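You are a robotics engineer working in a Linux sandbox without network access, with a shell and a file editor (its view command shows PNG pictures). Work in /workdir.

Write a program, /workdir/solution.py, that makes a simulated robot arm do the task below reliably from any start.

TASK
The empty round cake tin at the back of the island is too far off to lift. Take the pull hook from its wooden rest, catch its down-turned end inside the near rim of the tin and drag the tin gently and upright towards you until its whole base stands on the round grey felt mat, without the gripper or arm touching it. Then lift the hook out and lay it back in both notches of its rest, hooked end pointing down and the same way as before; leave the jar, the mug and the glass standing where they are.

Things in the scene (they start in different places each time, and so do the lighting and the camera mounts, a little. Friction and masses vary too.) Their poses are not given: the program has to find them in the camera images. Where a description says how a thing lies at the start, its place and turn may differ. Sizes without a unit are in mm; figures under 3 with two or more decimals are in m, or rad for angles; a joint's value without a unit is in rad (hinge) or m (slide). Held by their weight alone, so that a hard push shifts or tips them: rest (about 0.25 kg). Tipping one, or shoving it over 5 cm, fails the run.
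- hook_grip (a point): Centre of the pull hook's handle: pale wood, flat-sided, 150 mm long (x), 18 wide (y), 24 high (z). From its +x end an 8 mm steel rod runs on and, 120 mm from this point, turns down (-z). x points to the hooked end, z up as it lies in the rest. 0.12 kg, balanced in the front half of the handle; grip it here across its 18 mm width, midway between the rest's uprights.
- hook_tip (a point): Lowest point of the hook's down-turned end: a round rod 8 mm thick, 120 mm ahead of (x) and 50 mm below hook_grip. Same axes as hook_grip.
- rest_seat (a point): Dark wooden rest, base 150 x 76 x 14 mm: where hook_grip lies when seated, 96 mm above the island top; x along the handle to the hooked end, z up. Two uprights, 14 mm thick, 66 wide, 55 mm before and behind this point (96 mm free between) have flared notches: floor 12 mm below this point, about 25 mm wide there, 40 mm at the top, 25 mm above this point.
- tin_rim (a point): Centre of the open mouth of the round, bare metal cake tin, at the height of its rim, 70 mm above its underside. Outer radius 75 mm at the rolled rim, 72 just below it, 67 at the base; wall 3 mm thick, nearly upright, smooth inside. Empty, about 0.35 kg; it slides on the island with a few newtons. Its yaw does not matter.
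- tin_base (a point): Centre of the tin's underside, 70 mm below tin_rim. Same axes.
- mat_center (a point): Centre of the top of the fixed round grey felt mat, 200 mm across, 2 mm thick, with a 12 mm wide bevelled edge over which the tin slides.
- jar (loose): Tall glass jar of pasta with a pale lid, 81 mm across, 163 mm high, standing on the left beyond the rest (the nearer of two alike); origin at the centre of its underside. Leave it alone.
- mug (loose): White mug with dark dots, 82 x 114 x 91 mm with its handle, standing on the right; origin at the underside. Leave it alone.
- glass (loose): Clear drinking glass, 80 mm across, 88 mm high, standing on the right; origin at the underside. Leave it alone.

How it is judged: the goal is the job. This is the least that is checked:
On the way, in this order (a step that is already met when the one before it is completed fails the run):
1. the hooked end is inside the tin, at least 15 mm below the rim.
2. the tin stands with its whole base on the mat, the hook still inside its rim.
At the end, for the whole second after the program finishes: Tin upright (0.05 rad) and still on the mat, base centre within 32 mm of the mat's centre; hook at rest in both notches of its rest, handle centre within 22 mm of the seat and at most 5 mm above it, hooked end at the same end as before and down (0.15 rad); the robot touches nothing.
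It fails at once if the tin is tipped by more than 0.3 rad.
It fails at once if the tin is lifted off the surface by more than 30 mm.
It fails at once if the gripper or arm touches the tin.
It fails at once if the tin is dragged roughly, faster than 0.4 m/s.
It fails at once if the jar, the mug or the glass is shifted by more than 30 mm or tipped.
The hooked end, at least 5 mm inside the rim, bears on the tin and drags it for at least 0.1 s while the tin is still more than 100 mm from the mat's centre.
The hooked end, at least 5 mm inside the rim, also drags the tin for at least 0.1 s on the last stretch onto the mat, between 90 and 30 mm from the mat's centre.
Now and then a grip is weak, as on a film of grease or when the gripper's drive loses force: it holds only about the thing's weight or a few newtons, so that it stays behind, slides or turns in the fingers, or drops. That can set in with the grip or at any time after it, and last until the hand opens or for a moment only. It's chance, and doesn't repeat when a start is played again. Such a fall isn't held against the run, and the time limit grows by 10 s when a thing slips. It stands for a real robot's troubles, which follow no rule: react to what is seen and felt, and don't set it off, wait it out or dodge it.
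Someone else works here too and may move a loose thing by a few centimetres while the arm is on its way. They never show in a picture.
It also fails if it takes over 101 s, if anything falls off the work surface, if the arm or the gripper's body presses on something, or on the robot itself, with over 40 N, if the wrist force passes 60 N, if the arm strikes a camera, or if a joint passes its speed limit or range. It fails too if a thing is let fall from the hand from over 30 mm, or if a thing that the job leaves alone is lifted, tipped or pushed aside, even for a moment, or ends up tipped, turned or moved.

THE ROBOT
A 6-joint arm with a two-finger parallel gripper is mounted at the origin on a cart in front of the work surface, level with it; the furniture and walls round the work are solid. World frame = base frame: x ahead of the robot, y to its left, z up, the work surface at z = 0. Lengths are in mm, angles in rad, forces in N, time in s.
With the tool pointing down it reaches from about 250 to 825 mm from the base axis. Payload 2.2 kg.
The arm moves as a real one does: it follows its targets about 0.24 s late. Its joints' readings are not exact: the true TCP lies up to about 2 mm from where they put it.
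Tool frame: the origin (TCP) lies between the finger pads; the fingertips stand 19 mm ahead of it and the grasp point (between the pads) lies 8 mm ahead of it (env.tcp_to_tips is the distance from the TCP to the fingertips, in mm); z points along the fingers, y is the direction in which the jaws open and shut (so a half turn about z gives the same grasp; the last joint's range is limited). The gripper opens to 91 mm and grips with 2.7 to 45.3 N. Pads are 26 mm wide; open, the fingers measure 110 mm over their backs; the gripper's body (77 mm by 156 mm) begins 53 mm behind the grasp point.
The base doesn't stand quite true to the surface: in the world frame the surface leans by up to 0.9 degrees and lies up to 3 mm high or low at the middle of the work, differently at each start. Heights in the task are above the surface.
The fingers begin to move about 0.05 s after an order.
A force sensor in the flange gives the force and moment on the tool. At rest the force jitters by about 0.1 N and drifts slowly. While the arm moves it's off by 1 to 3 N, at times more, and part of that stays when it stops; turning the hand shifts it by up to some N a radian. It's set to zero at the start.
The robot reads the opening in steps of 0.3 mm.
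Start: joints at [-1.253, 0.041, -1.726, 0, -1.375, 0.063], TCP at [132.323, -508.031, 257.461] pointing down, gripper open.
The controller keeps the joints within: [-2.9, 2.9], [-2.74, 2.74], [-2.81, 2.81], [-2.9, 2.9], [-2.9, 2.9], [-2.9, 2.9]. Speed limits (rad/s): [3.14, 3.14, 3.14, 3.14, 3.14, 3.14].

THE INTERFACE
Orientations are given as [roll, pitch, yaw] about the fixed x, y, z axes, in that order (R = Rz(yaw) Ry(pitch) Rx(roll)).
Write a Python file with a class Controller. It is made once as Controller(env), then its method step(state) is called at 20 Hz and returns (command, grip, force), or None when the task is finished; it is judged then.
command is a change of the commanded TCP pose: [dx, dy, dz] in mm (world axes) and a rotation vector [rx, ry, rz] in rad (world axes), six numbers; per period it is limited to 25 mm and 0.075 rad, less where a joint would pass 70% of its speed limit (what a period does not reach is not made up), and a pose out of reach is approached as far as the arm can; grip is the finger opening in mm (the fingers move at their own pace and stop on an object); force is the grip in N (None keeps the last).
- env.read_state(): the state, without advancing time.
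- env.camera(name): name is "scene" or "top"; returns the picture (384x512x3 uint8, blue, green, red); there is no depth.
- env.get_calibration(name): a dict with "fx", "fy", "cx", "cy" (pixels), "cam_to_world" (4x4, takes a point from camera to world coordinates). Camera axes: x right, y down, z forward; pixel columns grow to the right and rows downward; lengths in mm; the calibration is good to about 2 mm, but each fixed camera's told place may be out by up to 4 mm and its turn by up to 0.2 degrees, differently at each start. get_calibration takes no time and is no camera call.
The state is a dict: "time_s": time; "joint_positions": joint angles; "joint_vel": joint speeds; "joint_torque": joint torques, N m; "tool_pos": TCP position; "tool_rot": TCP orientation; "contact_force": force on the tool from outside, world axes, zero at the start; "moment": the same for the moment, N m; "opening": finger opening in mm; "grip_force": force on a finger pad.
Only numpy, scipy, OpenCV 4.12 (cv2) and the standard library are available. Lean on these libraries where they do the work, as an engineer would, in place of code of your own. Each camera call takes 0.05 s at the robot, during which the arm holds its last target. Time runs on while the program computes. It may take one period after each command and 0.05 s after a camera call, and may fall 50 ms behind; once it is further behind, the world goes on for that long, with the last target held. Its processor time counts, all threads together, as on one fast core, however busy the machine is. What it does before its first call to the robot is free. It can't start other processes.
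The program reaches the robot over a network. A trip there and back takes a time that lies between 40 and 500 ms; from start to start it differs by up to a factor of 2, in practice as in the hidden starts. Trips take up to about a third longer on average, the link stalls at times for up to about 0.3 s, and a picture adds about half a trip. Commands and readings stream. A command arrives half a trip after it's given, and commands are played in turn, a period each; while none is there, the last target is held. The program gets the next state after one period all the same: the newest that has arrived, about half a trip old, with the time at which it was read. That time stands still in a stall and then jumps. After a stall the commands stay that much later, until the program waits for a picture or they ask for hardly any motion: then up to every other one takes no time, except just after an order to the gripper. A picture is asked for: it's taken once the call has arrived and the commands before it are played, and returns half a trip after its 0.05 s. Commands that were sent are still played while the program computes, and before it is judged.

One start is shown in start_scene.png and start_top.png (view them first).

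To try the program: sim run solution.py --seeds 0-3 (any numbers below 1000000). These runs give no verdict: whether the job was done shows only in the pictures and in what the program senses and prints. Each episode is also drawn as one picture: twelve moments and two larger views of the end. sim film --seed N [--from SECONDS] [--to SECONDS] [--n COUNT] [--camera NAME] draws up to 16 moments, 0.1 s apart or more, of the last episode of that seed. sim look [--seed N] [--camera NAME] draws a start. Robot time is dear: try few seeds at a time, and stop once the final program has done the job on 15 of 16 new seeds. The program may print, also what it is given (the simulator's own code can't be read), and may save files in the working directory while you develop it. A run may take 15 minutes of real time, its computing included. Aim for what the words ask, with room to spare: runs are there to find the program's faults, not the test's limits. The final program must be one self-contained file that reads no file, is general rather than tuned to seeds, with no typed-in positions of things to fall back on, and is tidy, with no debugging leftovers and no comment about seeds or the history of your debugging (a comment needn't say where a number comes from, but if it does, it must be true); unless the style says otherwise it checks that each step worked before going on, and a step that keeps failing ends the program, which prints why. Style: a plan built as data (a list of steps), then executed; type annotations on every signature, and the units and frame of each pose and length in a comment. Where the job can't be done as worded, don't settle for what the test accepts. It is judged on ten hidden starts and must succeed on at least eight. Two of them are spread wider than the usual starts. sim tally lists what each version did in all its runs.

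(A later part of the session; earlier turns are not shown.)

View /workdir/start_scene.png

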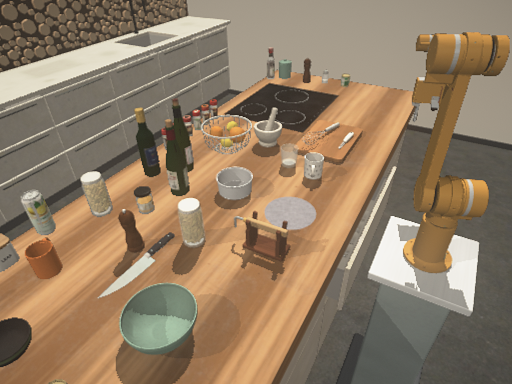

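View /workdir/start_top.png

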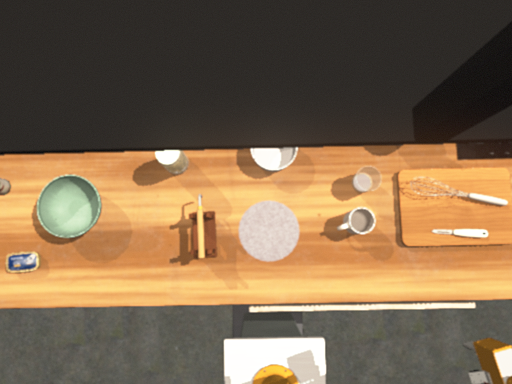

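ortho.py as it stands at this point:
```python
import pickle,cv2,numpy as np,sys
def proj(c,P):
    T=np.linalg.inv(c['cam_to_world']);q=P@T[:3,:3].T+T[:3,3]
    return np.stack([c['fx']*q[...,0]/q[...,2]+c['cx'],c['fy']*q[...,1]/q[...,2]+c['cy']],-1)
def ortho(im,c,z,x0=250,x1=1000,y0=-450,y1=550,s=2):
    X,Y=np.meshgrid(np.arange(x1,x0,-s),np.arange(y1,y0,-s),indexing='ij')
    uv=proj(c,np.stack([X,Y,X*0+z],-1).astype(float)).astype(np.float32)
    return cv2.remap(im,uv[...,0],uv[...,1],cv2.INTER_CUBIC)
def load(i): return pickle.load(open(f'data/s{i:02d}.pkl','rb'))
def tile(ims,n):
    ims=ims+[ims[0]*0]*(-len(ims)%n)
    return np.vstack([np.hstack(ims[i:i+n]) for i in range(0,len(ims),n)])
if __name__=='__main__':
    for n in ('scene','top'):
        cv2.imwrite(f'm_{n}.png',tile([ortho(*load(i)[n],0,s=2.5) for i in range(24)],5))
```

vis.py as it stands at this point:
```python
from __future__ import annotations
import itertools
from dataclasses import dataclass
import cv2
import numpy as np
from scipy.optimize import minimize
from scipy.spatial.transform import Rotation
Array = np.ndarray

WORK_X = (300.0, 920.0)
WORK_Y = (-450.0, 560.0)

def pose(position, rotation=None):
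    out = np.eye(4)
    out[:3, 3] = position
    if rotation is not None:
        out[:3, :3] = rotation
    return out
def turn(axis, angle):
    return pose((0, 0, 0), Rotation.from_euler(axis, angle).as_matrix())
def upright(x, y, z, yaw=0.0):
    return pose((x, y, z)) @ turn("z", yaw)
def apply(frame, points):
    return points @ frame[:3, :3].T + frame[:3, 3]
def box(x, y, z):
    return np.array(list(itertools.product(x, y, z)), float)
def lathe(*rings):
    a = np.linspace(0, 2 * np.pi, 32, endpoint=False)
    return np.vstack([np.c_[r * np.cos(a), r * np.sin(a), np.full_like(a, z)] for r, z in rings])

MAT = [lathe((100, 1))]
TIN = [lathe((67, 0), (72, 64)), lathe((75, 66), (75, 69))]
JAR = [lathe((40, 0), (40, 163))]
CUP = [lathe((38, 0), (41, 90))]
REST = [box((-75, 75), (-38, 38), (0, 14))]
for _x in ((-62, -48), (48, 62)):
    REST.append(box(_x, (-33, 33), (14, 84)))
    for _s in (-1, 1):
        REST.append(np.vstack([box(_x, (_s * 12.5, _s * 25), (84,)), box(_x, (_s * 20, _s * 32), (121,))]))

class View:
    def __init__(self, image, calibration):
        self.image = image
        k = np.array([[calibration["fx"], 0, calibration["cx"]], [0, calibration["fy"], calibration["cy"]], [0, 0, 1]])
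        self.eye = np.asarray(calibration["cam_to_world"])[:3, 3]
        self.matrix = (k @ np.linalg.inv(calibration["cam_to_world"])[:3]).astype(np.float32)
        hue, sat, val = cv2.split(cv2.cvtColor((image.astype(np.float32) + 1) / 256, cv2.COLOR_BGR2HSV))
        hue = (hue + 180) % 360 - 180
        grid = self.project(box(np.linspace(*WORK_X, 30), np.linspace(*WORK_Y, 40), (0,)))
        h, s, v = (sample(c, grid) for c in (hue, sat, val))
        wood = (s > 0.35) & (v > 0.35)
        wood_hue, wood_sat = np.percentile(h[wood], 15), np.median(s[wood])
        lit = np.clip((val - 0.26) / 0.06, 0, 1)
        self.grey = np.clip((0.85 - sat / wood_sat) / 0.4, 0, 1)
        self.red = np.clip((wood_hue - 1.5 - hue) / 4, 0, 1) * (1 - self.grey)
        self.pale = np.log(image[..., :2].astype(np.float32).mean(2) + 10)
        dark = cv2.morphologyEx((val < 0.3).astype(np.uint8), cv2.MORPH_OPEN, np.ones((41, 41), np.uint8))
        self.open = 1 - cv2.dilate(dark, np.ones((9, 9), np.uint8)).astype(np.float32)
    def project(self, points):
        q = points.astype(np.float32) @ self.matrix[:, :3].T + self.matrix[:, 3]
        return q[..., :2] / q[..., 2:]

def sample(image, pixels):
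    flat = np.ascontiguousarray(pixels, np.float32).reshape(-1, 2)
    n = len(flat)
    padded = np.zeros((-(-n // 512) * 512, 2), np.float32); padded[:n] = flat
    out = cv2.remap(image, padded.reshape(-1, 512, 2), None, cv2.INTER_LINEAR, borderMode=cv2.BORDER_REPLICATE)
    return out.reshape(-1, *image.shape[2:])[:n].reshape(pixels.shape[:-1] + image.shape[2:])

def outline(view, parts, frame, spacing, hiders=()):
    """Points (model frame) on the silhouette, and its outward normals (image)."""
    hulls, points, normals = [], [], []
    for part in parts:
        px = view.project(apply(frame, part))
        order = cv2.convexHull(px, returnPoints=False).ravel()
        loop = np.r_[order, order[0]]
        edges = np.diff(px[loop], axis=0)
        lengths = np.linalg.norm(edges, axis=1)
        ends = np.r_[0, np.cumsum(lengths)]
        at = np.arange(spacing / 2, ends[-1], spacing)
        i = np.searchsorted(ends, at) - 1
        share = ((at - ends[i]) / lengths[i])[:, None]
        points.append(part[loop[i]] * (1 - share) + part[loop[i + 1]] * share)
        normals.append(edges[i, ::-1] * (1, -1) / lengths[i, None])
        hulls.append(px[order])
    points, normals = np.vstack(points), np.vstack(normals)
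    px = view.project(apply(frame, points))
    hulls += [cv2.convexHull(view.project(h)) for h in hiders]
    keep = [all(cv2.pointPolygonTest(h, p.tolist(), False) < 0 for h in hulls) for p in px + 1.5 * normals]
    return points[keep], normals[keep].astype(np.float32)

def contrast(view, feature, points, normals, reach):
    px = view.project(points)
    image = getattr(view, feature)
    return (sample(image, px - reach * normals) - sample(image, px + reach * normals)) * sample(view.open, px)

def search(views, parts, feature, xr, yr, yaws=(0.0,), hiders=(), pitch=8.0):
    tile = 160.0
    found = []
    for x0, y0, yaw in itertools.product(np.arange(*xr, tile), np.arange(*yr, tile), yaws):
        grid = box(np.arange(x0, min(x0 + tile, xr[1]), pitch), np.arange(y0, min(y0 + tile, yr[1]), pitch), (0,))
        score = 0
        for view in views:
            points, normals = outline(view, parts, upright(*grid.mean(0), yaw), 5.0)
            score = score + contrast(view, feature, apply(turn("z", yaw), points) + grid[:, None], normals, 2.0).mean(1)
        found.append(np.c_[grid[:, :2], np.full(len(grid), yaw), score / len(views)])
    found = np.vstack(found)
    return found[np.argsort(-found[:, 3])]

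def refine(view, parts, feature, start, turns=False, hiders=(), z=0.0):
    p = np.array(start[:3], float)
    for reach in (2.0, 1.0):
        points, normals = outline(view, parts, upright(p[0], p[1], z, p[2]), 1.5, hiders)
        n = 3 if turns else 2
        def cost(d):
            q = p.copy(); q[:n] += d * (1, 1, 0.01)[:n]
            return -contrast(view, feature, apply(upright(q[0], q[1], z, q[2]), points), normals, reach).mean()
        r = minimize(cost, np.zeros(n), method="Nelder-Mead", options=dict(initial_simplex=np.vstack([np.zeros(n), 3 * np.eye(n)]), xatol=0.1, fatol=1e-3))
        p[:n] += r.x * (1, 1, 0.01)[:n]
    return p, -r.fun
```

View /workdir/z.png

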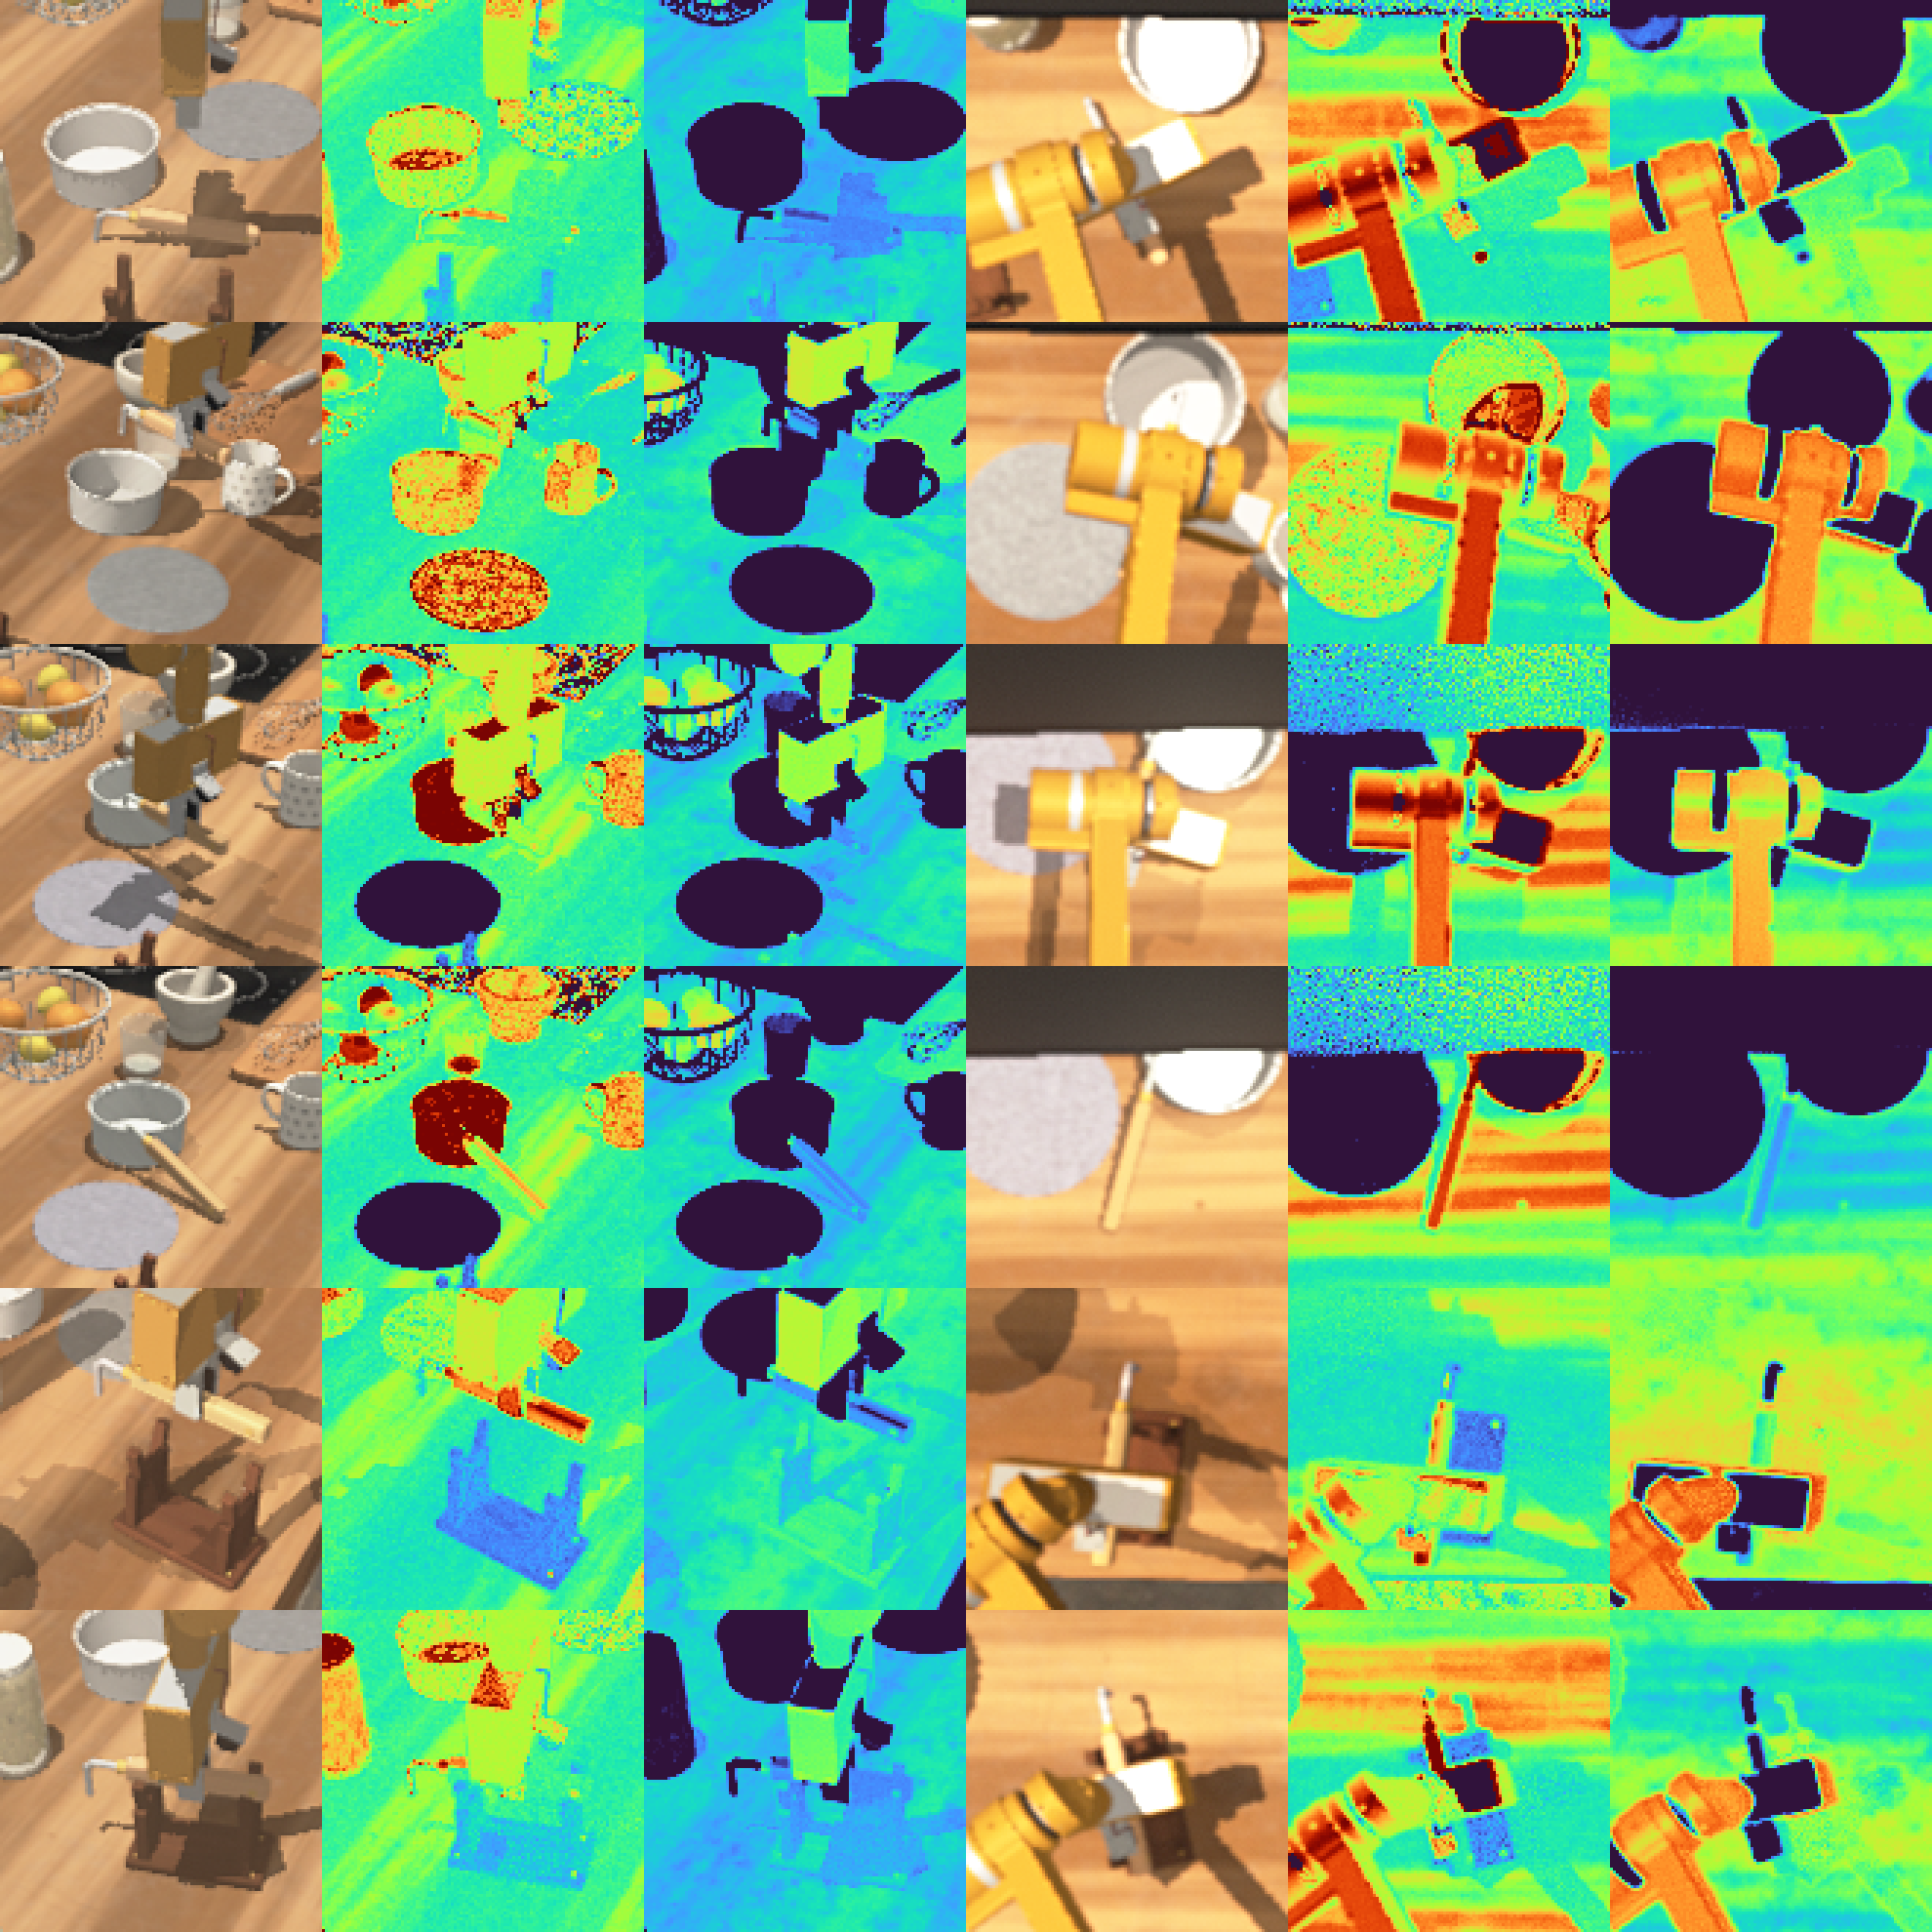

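```bash
cd /workdir; cat > part1.py <<'E'
"""Drag a cake tin onto a felt mat with a pull hook, then lay the hook back in its rest.

Lengths are in mm, angles in rad, forces in N and times in s throughout. A pose is a 4x4
matrix, in the world frame unless its comment names another. The frames are:
  world  the robot's base: x ahead, y left, z up.
  tool   the TCP: z along the fingers, y along the jaws' travel.
  hook   hook_grip: x to the hooked end, z up when the hook lies in its rest.
  thing  the centre of a standing thing's underside, z up (the rest's x as the hook's).
A place is (x, y, z, yaw) of a thing's frame in the world.
"""
from __future__ import annotations

import copy
import itertools
from collections import Counter
from dataclasses import dataclass
from typing import Any, Callable, Iterator, Sequence

import cv2
import numpy as np
from scipy.optimize import minimize
from scipy.spatial.transform import Rotation

Array = np.ndarray
Shape = Sequence[Array]  # convex parts, each given by its corners
Cue = Callable[[Array, Array], Array]  # colour channels inside, outside an edge -> evidence
Action = Iterator[None]  # yields once per control period


# ---------------------------------------------------------------------------- geometry

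def pose(position: Sequence[float] = (0, 0, 0), rotvec: Sequence[float] = (0, 0, 0)) -> Array:
    """Pose(s) from position(s) in mm and rotation vector(s) in rad, in the caller's frame."""
    rotation = Rotation.from_rotvec(rotvec).as_matrix()
    out = np.tile(np.eye(4), np.broadcast_shapes(np.shape(position)[:-1], rotation.shape[:-2]) + (1, 1))
    out[..., :3, :3] = rotation
    out[..., :3, 3] = position
    return out


def standing(place: Sequence[float]) -> Array:
    """World pose of a thing at a place (mm, mm, mm, rad)."""
    return pose(place[:3], (0, 0, place[3]))


def apply(frame: Array, points: Array) -> Array:
    """Points (n x 3, mm) taken from the frame(s) to the parent frame."""
    return points @ np.swapaxes(frame[..., :3, :3], -1, -2) + frame[..., None, :3, 3]


def placed(shape: Shape, frame: Array) -> list[Array]:
    """A shape taken from the frame to the parent frame."""
    return [apply(frame, part) for part in shape]


def rotvec_between(start: Array, goal: Array) -> Array:
    """Rotation vector (rad, parent axes) that turns one pose into another."""
    return Rotation.from_matrix(goal[:3, :3] @ start[:3, :3].T).as_rotvec()


def gap(start: Array, goal: Array) -> tuple[float, float]:
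    """Distance (mm) and angle (rad) between two poses of the same frame."""
    return np.linalg.norm(goal[:3, 3] - start[:3, 3]), np.linalg.norm(rotvec_between(start, goal))


def heading(direction: Sequence[float]) -> float:
    """Yaw (rad) of a world direction."""
    return float(np.arctan2(direction[1], direction[0]))


def lattice(*axes: Sequence[float]) -> Array:
    """Every combination of the given coordinates, one per row."""
    return np.stack(np.meshgrid(*axes, indexing="ij"), -1).reshape(-1, len(axes)).astype(float)


def lathe(*rings: tuple[float, float]) -> Array:
    """Corners of a round part, from (radius, height) rings in mm about the thing's z."""
    around = np.linspace(0, 2 * np.pi, 32, endpoint=False)
    return np.vstack([np.c_[r * np.cos(around), r * np.sin(around), np.full(32, z)] for r, z in rings])


# Shapes in mm, thing frame.
MAT = [lathe((100, 1))]
TIN = [np.vstack([lathe((67, 0)), lathe((75, 65), (75, 69))])]
JAR = [lathe((40, 0), (40, 163))]
CUP = [lathe((38, 0), (41, 90))]  # the glass, or the mug without its handle
UPRIGHTS = ((-62, -48), (48, 62))  # x extents of the rest's uprights
REST = ([lattice((-75, 75), (-38, 38), (0, 14))]
        + [lattice(x, (-33, 33), (14, 84)) for x in UPRIGHTS]
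        + [np.vstack([lattice(x, (side * 12.5, side * 25), (84,)), lattice(x, (side * 20, side * 32), (121,))])
           for x in UPRIGHTS for side in (-1, 1)])
SEAT = pose((0, 0, 96))  # seated hook, mm, rest frame
RIM_HEIGHT = 70.0  # mm above the tin's underside

# Shapes in mm, hook frame.
HANDLE = lattice((-75, 75), (-9, 9), (-12, 12))
HOOK = [HANDLE, lattice((75, 124), (-4, 4), (-4, 4)), lattice((116, 124), (-4, 4), (-50, 0))]
HOOK_TIP = np.array([[120.0, 0.0, -50.0]])

# Shapes in mm, tool frame. The plate is the white top of the gripper's body; it, the body's
# length and the small camera on its -x side were measured in pictures of the hand.
PLATE = [lattice((-20, 20), (-72.7, 72.7), (-153,))]
BODY = lattice((-24, 24), (-78, 78), (-153, -45))
STUB = lattice((-54, -24), (-18, 18), (-85, -45))
WRIST = lattice((-35, 35), (-35, 35), (-320, -153))
FINGER_THICKNESS = 10.0  # mm

# The part of the island that is searched, mm, world x and y.
WORK_X = (280.0, 920.0)
WORK_Y = (-460.0, 560.0)


def hand_shape(opening: float) -> list[Array]:
    """The hand (mm, tool frame) at an opening in mm."""
    inner, outer = opening / 2, opening / 2 + FINGER_THICKNESS
    return [BODY, STUB, WRIST] + [lattice((-13, 13), (s * inner, s * outer), (-45, 19)) for s in (-1, 1)]


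# ---------------------------------------------------------------------------- vision

GREY, RED, BRIGHT, TIMBER = range(4)  # a view's colour channels


def ramp(value: Array, zero: float, one: float) -> Array:
    """0 at `zero`, 1 at `one`, linear between and flat beyond."""
    return np.clip((value - zero) / (one - zero), 0, 1)


def sample(image: Array, pixels: Array) -> Array:
    """Interpolated values of an image at pixels (... x 2)."""
    rows = np.ascontiguousarray(pixels, np.float32).reshape(-1, pixels.shape[-2], 2)
    values = cv2.remap(image, rows, None, cv2.INTER_LINEAR, borderMode=cv2.BORDER_REPLICATE)
    return values.reshape(pixels.shape[:-1] + image.shape[2:])


class View:
    """A calibrated picture, as colour channels that are relative to the worktop's own colour."""

    def __init__(self, image: Array, calibration: dict[str, Any], shift: Array) -> None:
        intrinsics = np.array([[calibration["fx"], 0, calibration["cx"]],
                               [0, calibration["fy"], calibration["cy"]], [0, 0, 1]])
        self.matrix = (intrinsics @ np.linalg.inv(calibration["cam_to_world"])[:3]).astype(np.float32)
        self.shift = shift  # pixels; the camera's hand-eye correction, shared by all its views
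        colour = (image.astype(np.float32) + 1) / 256
        hue, saturation, value = cv2.split(cv2.cvtColor(colour, cv2.COLOR_BGR2HSV))
        hue = (hue + 180) % 360 - 180
        worktop = self.project(lattice(np.linspace(*WORK_X, 30), np.linspace(*WORK_Y, 40), (0,)))
        hues, saturations, values = (sample(channel, worktop) for channel in (hue, saturation, value))
        wood = (saturations > 0.35) & (values > 0.35)
        saturation = saturation / np.median(saturations[wood])
        grey = ramp(saturation, 0.85, 0.45)
        red = ramp(np.percentile(hues[wood], 15) - hue, 1.5, 5.5) * (1 - grey)
        timber = ramp(saturation, 0.4, 0.55) * ramp(saturation, 1.12, 1.0) * (1 - red)
        self.channels = cv2.merge([c.astype(np.float32) for c in
                                   (grey, red, np.log(colour[..., :2].mean(2) + 0.04), timber)])
        # A wide black area is furniture in front of the camera.
        blocked = cv2.morphologyEx((value < 0.3).astype(np.uint8), cv2.MORPH_OPEN, np.ones((61, 61), np.uint8))
        self.visible = 1 - cv2.dilate(blocked, np.ones((9, 9), np.uint8)).astype(np.float32)

    def project(self, points: Array) -> Array:
        """Pixels of world points (mm)."""
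        rays = points.astype(np.float32) @ self.matrix[:, :3].T + self.matrix[:, 3]
        return rays[..., :2] / rays[..., 2:] + self.shift

    def without(self, shape: Shape) -> View:
        """This view with the pixels of a shape (mm, world) left out."""
        other = copy.copy(self)
        other.visible = self.visible.copy()
        for part in shape:
            hull = cv2.convexHull(np.round(self.project(part)).astype(np.int32))
            cv2.fillConvexPoly(other.visible, hull, 0)
            cv2.polylines(other.visible, [hull], True, 0, 2)
        return other

    def outline(self, shape: Shape, frame: Array, spacing: float) -> tuple[Array, Array]:
        """Silhouette points (mm, the shape's frame) `spacing` pixels apart, and their image normals."""
        hulls, points, normals = [], [], []
        for part in shape:
            pixels = self.project(apply(frame, part))
            order = cv2.convexHull(pixels, returnPoints=False).ravel()
            loop = np.r_[order, order[0]]
            edges = np.diff(pixels[loop], axis=0)
            lengths = np.linalg.norm(edges, axis=1)
            ends = np.r_[0, np.cumsum(lengths)]
            stations = np.arange(spacing / 2, ends[-1], spacing)
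            edge = np.searchsorted(ends, stations) - 1
            points.append(np.column_stack([np.interp(stations, ends, axis) for axis in part[loop].T]))
            normals.append(edges[edge, ::-1] * (1, -1) / lengths[edge, None])
            hulls.append(pixels[order])
        points, normals = np.vstack(points), np.vstack(normals).astype(np.float32)
        beyond = (self.project(apply(frame, points)) + 1.5 * normals).tolist()
        outer = [all(cv2.pointPolygonTest(hull, pixel, False) < 0 for hull in hulls) for pixel in beyond]
        return points[outer], normals[outer]

    def evidence(self, cue: Cue, pixels: Array, across: Array) -> Array:
        """Mean evidence for an edge at the pixels, comparing the colours at -across and +across."""
        found = cue(sample(self.channels, pixels - across), sample(self.channels, pixels + across))
        return (found * sample(self.visible, pixels)).mean(-1)


def grey_edge(inside: Array, outside: Array) -> Array:
    """Something colourless against wood."""
    return inside[..., GREY] - outside[..., GREY]


def red_edge(inside: Array, outside: Array) -> Array:
    """The rest's reddish wood against anything else."""
    return inside[..., RED] - outside[..., RED]


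def metal_edge(inside: Array, outside: Array) -> Array:
    """Bare metal against wood, or against another grey of a different brightness."""
    step = ramp(np.abs(inside[..., BRIGHT] - outside[..., BRIGHT]), 0.03, 0.25)
    return grey_edge(inside, outside) + 0.8 * step * inside[..., GREY] * outside[..., GREY]


def handle_edge(inside: Array, outside: Array) -> Array:
    """The pale handle against darker wood or grey; a shaded face may be the darker side."""
    step = inside[..., BRIGHT] - outside[..., BRIGHT]
    edge = np.maximum(ramp(step, 0.02, 0.3) + 0.4 * ramp(-step, 0.05, 0.4), ramp(-grey_edge(inside, outside), 0.2, 0.8))
    return inside[..., TIMBER] * (edge + 0.25) - 0.45


def search(views: Sequence[View], shape: Shape, cue: Cue, xs: Sequence[float], ys: Sequence[float],
           yaws: Sequence[float] = (0.0,), z: float = 0.0) -> tuple[Array, float]:
    """Best place, and its score, on a grid over the x and y ranges (mm, world) and the yaws (rad)."""
    tile, pitch = 160.0, 6.0  # mm; one silhouette serves a whole tile
    best = (np.zeros(4), -np.inf)
    for x, y, yaw in itertools.product(np.arange(*xs, tile), np.arange(*ys, tile), yaws):
        grid = lattice(np.arange(x, min(x + tile, xs[1]), pitch), np.arange(y, min(y + tile, ys[1]), pitch), (z,))
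        scores = np.zeros(len(grid))
        for view in views:
            points, normals = view.outline(shape, pose(grid.mean(0), (0, 0, yaw)), 5.0)
            pixels = view.project(apply(pose(rotvec=(0, 0, yaw)), points) + grid[:, None])
            scores += view.evidence(cue, pixels, 1.8 * normals) / len(views)
        if scores.max() > best[1]:
            best = (np.r_[grid[scores.argmax()], yaw], scores.max())
    return best


def refine(views: Sequence[View], shape: Shape, cue: Cue, place: Array, free: str) -> tuple[Array, float]:
    """A place polished in the free ones of x, y, z and w (yaw), and its score."""
    axes = np.diag([1, 1, 1, 0.01])[["xyzw".index(letter) for letter in free]]
    simplex = np.vstack([np.zeros(len(free)), 3 * np.eye(len(free))])
    for reach in (2.0, 1.0):  # pixels
        outlines = [view.outline(shape, standing(place), 1.5) for view in views]

        def cost(change: Array) -> float:
            frame = standing(place + change @ axes)
            return -np.mean([view.evidence(cue, view.project(apply(frame, points)), reach * normals)
                             for view, (points, normals) in zip(views, outlines)])

        result = minimize(cost, simplex[0], method="Nelder-Mead",
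                          options={"initial_simplex": simplex, "xatol": 0.1, "fatol": 1e-3})
        place = place + result.x @ axes
    return place, -result.fun


def track(views: Sequence[View], shape: Shape, cue: Cue, place: Array, radius: float,
          turns: Sequence[float] = (0.0,)) -> tuple[Array, float]:
    """Place and score of a thing within `radius` (mm) and `turns` (rad) of where it was."""
    xs, ys = ((centre - radius, centre + radius) for centre in place[:2])
    rough, _ = search(views, shape, cue, xs, ys, place[3] + np.array(turns), place[2])
    return refine(views, shape, cue, rough, "xyw" if len(turns) > 1 else "xy")


def plate_offset(view: View, tool: Array) -> tuple[Array, float]:
    """How far (pixels) the hand's plate is seen from where the tool pose puts it, and the score."""
    points, normals = view.outline(PLATE, tool, 1.5)
    offsets = lattice(*[np.arange(-4.5, 4.51, 0.15)] * 2)
    scores = view.evidence(grey_edge, view.project(apply(tool, points)) + offsets[:, None], normals)
    return offsets[scores.argmax()], scores.max()


def unit(vectors: Array) -> Array:
    """The vectors scaled to length one."""
    return vectors / (np.linalg.norm(vectors, axis=-1, keepdims=True) + 1e-6)


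def hook_evidence(view: View, hooks: Array) -> Array:
    """Evidence in one view for each of many hook poses (world); hidden parts count nothing."""
    marks = np.array([(0, 0, 0), (75, 0, 0), (0, 9, 0), (0, 0, 12), (88, 0, 0), (120, 0, 0), (120, 0, -50)], float)
    centre, front, side, top, neck, bend, tip = np.moveaxis(view.project(apply(hooks, marks))[:, :, None], 1, 0)
    along = unit(front - centre)
    normal = along[..., ::-1] * np.float32((1, -1))
    half_width = sum(np.abs(((corner - centre) * normal).sum(-1, keepdims=True)) for corner in (side, top))
    spine = centre + np.linspace(-0.92, 0.92, 10, dtype=np.float32)[:, None] * (front - centre)
    score = sum(10 * view.evidence(handle_edge, spine + s * half_width * normal, 1.3 * s * normal) for s in (-1, 1))
    end_depth = sum(np.abs(((corner - centre) * along).sum(-1, keepdims=True)) for corner in (side, top))
    score += 3 * view.evidence(handle_edge, 2 * centre - front - 0.7 * end_depth * along, -1.5 * along)
    for start, end, count in ((neck, bend, 4), (bend, tip, 6)):
        pixels = start + np.linspace(0.08, 0.95, count, dtype=np.float32)[:, None] * (end - start)
        across = 2.6 * unit(end - start)[..., ::-1] * np.float32((1, -1))
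        rod, left, right = (sample(view.channels, pixels + s * across) for s in (0, -1, 1))
        ridge = np.minimum(metal_edge(rod, left), metal_edge(rod, right)) + 0.5 * (rod[..., GREY] - 1)
        length = np.linalg.norm(end - start, axis=-1)[:, 0]
        score += np.minimum(length, 1.8 * count) * (ridge * sample(view.visible, pixels)).mean(-1)
    return score


def fit_hook(views: Sequence[View], guesses: Array, spread: Array,
             prior: Callable[[Array], Array]) -> tuple[Array, float]:
    """Best hook pose (world) and its score, by a shrinking random search round the best guesses.

    `spread` is the first round's step: mm along and rad about the hook's x, y and z.
    """
    random = np.random.default_rng(0)

    def best_of(hooks: Array, count: int) -> tuple[Array, Array]:
        scores = np.concatenate([prior(batch) + sum(hook_evidence(view, batch) for view in views)
                                 for batch in np.array_split(hooks, len(hooks) // 8000 + 1)])
        order = np.argsort(-scores)[:count]
        return hooks[order], scores[order]

    hooks, scores = best_of(guesses, min(400, max(30, len(guesses) // 100)))
    brood = max(1500, 15 * len(hooks))
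    for scale in np.geomspace(1, 0.12, 8):
        steps = random.normal(size=(brood, 6)) * spread * scale
        children = hooks[np.arange(brood) % len(hooks)] @ pose(steps[:, :3], steps[:, 3:])
        hooks, scores = best_of(np.concatenate([hooks, children]), max(15, len(hooks) * 2 // 3))
    return hooks[0], scores[0]


def find_lying_hook(views: Sequence[View], near: Array, radius: float, table: float) -> tuple[Array, float]:
    """Pose and score of a hook that lies or leans within `radius` of `near`, the worktop at `table` (mm, world)."""
    random = np.random.default_rng(0)
    count = 60000
    corners = np.vstack(HOOK)
    angles = np.column_stack([random.choice([0, 0, 0, 1, -1, 2], count) * np.pi / 2,
                              random.choice([0, 0, 0.5, 1], count) * random.normal(0, 0.5, count) - 0.1,
                              random.uniform(-np.pi, np.pi, count)])
    guesses = pose(near + random.uniform(-radius, radius, (count, 3)), Rotation.from_euler("xyz", angles).as_rotvec())
    raised = random.choice([0, 0, 1], count) * random.uniform(0, 80, count)
    guesses[:, 2, 3] += table + raised - apply(guesses, corners)[..., 2].min(1)

    def prior(hooks: Array) -> Array:
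        lowest = apply(hooks, corners)[..., 2].min(1) - table
        return 1.5 * np.maximum(hooks[:, 2, 2], 0) - np.maximum(-lowest - 4, 0) - 2 * ramp(lowest, 4, 20)

    return fit_hook(views, guesses, np.array([14, 5, 7, 0.35, 0.1, 0.08]), prior)


def find_held_hook(views: Sequence[View], tool: Array, expected: Sequence[Array]) -> tuple[Array, float]:
    """The held hook's pose (tool frame) and score; it stays at an expected one unless clearly seen to differ.

    Between flat pads it can only slide along them and turn about the jaws' axis.
    """
    slips = lattice(np.arange(-30, 76, 5), (0,), np.arange(-6, 25, 5), (0,), np.arange(-1.4, 0.61, 0.06), (0,))
    pivot = pose((0, 0, 8))  # the grasp point, tool frame
    moves = pivot @ pose(rotvec=slips[:, 3:]) @ pose(slips[:, :3]) @ np.linalg.inv(pivot)
    results = []
    for held in expected:
        jaw_axis = np.round(np.abs(held[1, :3]))  # hook frame
        spread = np.r_[3 * (1 - jaw_axis), 0.04 * jaw_axis]
        marks = np.vstack([HOOK_TIP, [(-75, 0, 0)]])

        def prior(hooks: Array) -> Array:
            moved = np.linalg.norm(apply(hooks, marks) - apply(tool @ held, marks), axis=-1).max(1)
            return -4 * ramp(moved, 0, 30)

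        results.append(fit_hook(views, tool @ np.concatenate([held[None], moves @ held]), spread, prior))
    hook, score = max(results, key=lambda result: result[1])
    return np.linalg.inv(tool) @ hook, score

E
cat > t2.py <<'E'
from part1 import *
import pickle,time
from ortho import tile
np.set_printoptions(precision=2,suppress=True,linewidth=200)
def tp(st): return pose(st['tool_pos'],Rotation.from_euler('xyz',st['tool_rot']).as_rotvec())
NOM=pose((0,0,8),(np.pi,0,0))
def show(im,v,H,col=(255,0,0),k=4,r=40):
    u,w=v.project(H[:3,3]+[20,0,0]).astype(int)
    o=cv2.resize(cv2.copyMakeBorder(im,r,r,r,r,0)[w:w+2*r,u:u+2*r],None,fx=k,fy=k,interpolation=cv2.INTER_NEAREST)
    p,_=v.outline(HOOK,H,2.)
    for q in v.project(apply(H,p)): cv2.circle(o,tuple(((q-[u-r,w-r]+.5)*k).astype(int).tolist()),1,col,-1)
    return o
def desc(A,B):
    D=np.linalg.inv(A)@B; return np.r_[D[:3,3],Rotation.from_matrix(D[:3,:3]).as_rotvec()]
if __name__=='__main__':
  ims=[]
  for f in ('ex1','ex2_0','ex2_1','ex2_2','ex2_3'):
    log,pics=pickle.load(open(f'log/{f}.pkl','rb'))
    sh={n:np.zeros(2,np.float32) for n in ('scene','top')}
    V=lambda d:[View(*d[n],sh[n]) for n in sh]
    for v,n in zip(V(pics[1]),sh):
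        o,s=plate_offset(v,tp(pics[1]['st'])); sh[n]+=o; print(f,n,o,s)
    v0=V(pics[0])
    m,s=refine(v0,MAT,grey_edge,search(v0,MAT,grey_edge,WORK_X,WORK_Y)[0],'xyz'); print('mat',m,s)
    r,s=refine(v0,REST,red_edge,search(v0,REST,red_edge,(280,700),(50,560),np.arange(-.75,.76,.15))[0],'xyzw'); print('rest',r,s)
    r,s=refine([v.without(placed([HANDLE],standing(r)@SEAT)) for v in v0],REST,red_edge,r,'xyzw'); print('rest',r,s)
    h,s=fit_hook(v0,(standing(r)@SEAT)[None],np.array([4,3,3,0,0,.04]),lambda h:0); print('hook',h[:3,3],heading(h[:,0]),s)
    for d in pics[2:]:
        T=tp(d['st']); vs=[v.without(placed(hand_shape(d['st']['opening']),T)) for v in V(d)]
        t=time.process_time()
        if d['tag']=='parked':
            H,s=find_lying_hook(vs,pics[-2]['st']['tool_pos'],170,m[2]); print(d['tag'],H[:3,3],Rotation.from_matrix(H[:3,:3]).as_euler('xyz'),s,time.process_time()-t)
            ims+=[show(d[n][0],v,H) for n,v in zip(sh,vs)]
        elif d['st']['grip_force']>1:
            for k in ([0],[0,1]):
                H,s=find_held_hook([vs[i] for i in k],T,[NOM]); 
                H2,s2=find_held_hook([vs[i] for i in k],T,[NOM@pose((-15,0,0),(0,-.3,0))])
                print('  ',d['tag'],k,desc(NOM,H)[[0,2,4]],round(s,1),desc(NOM,H2)[[0,2,4]],round(s2,1),round(time.process_time()-t,2))
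  cv2.imwrite('z.png',tile(ims,4))
E
export OMP_NUM_THREADS=1 OPENBLAS_NUM_THREADS=1; python3 t2.py
```

View /workdir/z.png

```text
ex1 scene [-0.75  1.2 ] 0.5746359
ex1 top [-1.65  0.9 ] 0.56983006
mat [505.52  85.93   1.34   0.  ] 0.9499140977859497
rest [360.21 313.82   2.1    0.23] 0.46809110045433044
rest [359.87 313.64   1.85   0.24] 0.4051034152507782
hook [358.06 316.92  99.31] 0.19205660334726177 46.827316
   closed [0] [-0.06  0.99 -0.01] 17.3 [ 0.06 -5.41 -0.06] 14.2 0.1
   closed [0, 1] [-0.16  0.69 -0.01] 32.7 [-0.65 -5.95 -0.06] 29.8 0.3
   lifted [0] [-0.67  2.51 -0.01] 14.6 [-0.66  2.7  -0.01] 11.2 0.1
   lifted [0, 1] [-0.67  2.93 -0.01] 30.0 [3.07 3.95 0.06] 26.8 0.3
   over [0] [-0.05  2.84  0.02] 3.7 [ 5.84 -7.76  0.24] 3.4 0.11
   over [0, 1] [ 5.74 -7.84  0.24] 3.2 [ 5.96 -7.86  0.24] 3.2 0.31
   in [0] [  8.51 -31.91   1.26] 3.9 [ 26.76 -41.02   0.14] 2.8 0.11
   in [0, 1] [  8.95 -31.89   1.26] 3.9 [ 25.67 -40.69   0.14] 3.3 0.3
   half [0] [6.95 8.24 0.02] 7.1 [ 3.02  6.13 -0.07] 4.9 0.11
   half [0, 1] [1.45 2.1  0.  ] 17.9 [-0.15 11.67 -0.15] 17.0 0.3
   on [0] [-0.74  1.52 -0.02] 8.7 [-0.76  1.58 -0.02] 5.1 0.1
   on [0, 1] [ 0.18  1.18 -0.02] 19.8 [18.11  5.2   0.7 ] 18.1 0.3
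   out [0] [ 0.62 -0.14  0.  ] 11.7 [0.78 0.14 0.01] 7.8 0.11
   out [0, 1] [ 1.03 -0.32  0.  ] 21.6 [3.24 7.4  0.07] 18.2 0.3
   back [0] [-0.59  2.87 -0.01] 16.3 [-0.66  3.03 -0.01] 12.9 0.1
   back [0, 1] [-0.67  3.   -0.01] 31.8 [3.01 3.67 0.07] 28.5 0.3
   seated [0] [-0.73  1.13 -0.02] 17.0 [-0.77  1.03 -0.03] 13.5 0.11
   seated [0, 1] [-0.75  0.57 -0.03] 32.7 [-1.37 -5.45 -0.08] 29.6 0.31
ex2_0 scene [2.25 0.9 ] 0.47015595
ex2_0 top [ 0.15 -1.5 ] 0.37185577
mat [ 571.76 -132.01    1.4     0.  ] 0.876934289932251
rest [457.07 326.75   4.16   0.27] 0.40567731857299805
rest [457.3  327.12   3.29   0.26] 0.3705615699291229
hook [457.39 326.14 103.25] 0.2673875109792222 47.94158
   eased [0] [-3.32  2.61 -0.02] 17.0 [-3.44  2.79 -0.02] 13.8 0.11
   eased [0, 1] [-3.79  3.59 -0.02] 26.2 [-3.65  3.7  -0.01] 23.1 0.31
   lifted [0] [-2.71  3.32 -0.01] 14.1 [-2.7   2.42 -0.02] 10.7 0.11
   lifted [0, 1] [-3.49  3.85 -0.02] 22.4 [-3.68  3.46 -0.02] 19.2 0.31
   weak [0] [-1.27 -3.29  0.03] 17.5 [-1.19 -3.3   0.03] 14.5 0.11
   weak [0, 1] [-1.58 -3.29  0.03] 26.0 [-1.53 -3.17  0.03] 22.9 0.31
parked [521.11 141.06  31.89] [-0.   -0.18  0.45] 49.63490863877499 0.7392865569999998
ex2_1 scene [0.9 0.6] 0.7035709
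ex2_1 top [0.3 2.1] 0.421065
mat [531.78 -51.54  -1.13   0.  ] 0.9333862662315369
rest [546.47 266.22  -3.77  -0.11] 0.4220603108406067
rest [546.73 266.16  -3.75  -0.11] 0.3886115550994873
hook [543.71 270.21  94.28] -0.0924482590385226 55.616215
   eased [0] [ 7.94 -5.47  0.  ] 16.8 [ 8.52 -5.72 -0.  ] 14.2 0.11
   eased [0, 1] [ 8.24 -5.57  0.  ] 30.2 [ 8.11 -5.56  0.  ] 27.5 0.3
   lifted [0] [ 3.65 -4.85 -0.02] 13.5 [ 3.6  -4.69 -0.02] 10.5 0.1
   lifted [0, 1] [ 7.22 -6.3  -0.  ] 26.0 [ 7.52 -6.62 -0.01] 23.3 0.3
   over [0] [10.11 -5.95 -0.01] 18.4 [10.39 -5.95 -0.01] 16.0 0.11
   over [0, 1] [ 9.75 -5.66 -0.  ] 17.4 [ 9.75 -5.81 -0.01] 15.0 0.29
parked [ 516.03 -123.8    36.27] [-0.01 -0.38 -0.12] 42.6194746486086 0.7125589090000002
ex2_2 scene [0.9  0.45] 0.616661
ex2_2 top [-0.15 -0.6 ] 0.46484882
mat [655.27  27.95   2.31   0.  ] 0.7491228580474854
rest [452.55 225.85   3.7   -0.17] 0.6205804347991943
rest [452.51 225.85   4.42  -0.17] 0.5623365044593811
hook [453.51 226.28 100.96] -0.1773856681631184 46.992912
   eased [0] [-1.68  1.14 -0.01] 12.2 [-0.58  2.1  -0.03] 8.8 0.1
   eased [0, 1] [-1.62  1.12 -0.01] 25.0 [-1.55  1.18 -0.01] 21.4 0.3
   lifted [0] [-3.12  3.9  -0.02] 11.6 [-3.2   3.93 -0.02] 8.4 0.11
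   lifted [0, 1] [-2.15  3.51 -0.01] 24.2 [-2.17  3.83 -0.01] 20.8 0.3
   over [0] [-1.41  5.9   0.01] 12.9 [-1.6   6.37  0.02] 9.9 0.11
   over [0, 1] [-0.47  5.51  0.01] 9.7 [-1.6   6.35  0.02] 6.7 0.3
   in [0] [22.76 -4.02 -0.49] 5.5 [22.93 -4.   -0.49] 5.5 0.11
   in [0, 1] [22.74 -3.68 -0.48] 3.8 [22.79 -4.19 -0.49] 3.8 0.29
   half [0] [ 25.11 -59.22   0.63] 10.8 [ 24.08 -58.79   0.63] 10.8 0.1
   half [0, 1] [ 42.96 -68.55   0.63] 14.5 [ 34.42 -65.23   0.63] 14.3 0.29
parked [591.2  -81.96  41.  ] [-0.77 -0.34 -0.18] 36.478330312771284 0.7434294220000002
ex2_3 scene [1.2  1.05] 0.5356473
ex2_3 top [ 0.45 -0.6 ] 0.5900995
mat [601.51  50.02   5.36   0.  ] 0.8536491990089417
rest [375.13 318.78  -0.01  -0.04] 0.5226690173149109
rest [375.48 318.8    1.92  -0.04] 0.4757988452911377
hook [375.23 322.69  96.11] -0.084005087154721 53.71052
   eased [0] [-1.1  -1.63  0.  ] 22.7 [-1.14 -1.79  0.  ] 19.0 0.1
   eased [0, 1] [-1.57 -0.87  0.  ] 35.9 [-1.46 -1.27  0.  ] 32.3 0.29
   lifted [0] [ 0.71 -1.2  -0.  ] 22.5 [ 0.67 -1.3  -0.  ] 18.7 0.11
   lifted [0, 1] [-2.42  0.36 -0.01] 31.4 [-2.31  0.05 -0.01] 27.7 0.3
   weak [0] [-0.48 -4.6   0.05] 22.6 [-0.87 -4.5   0.05] 20.1 0.1
   weak [0, 1] [-2.57 -4.32  0.02] 26.5 [-0.42 -4.42  0.05] 23.7 0.29
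   weak2 [0] [-1.09 -5.62  0.03] 19.1 [-1.01 -5.48  0.03] 16.3 0.1
   weak2 [0, 1] [-2.29 -4.88  0.02] 33.0 [-2.3  -4.91  0.02] 30.2 0.3
parked [370.77 323.46  99.06] [ 0.02  0.02 -0.04] 54.205690223838616 0.7215694450000001
```

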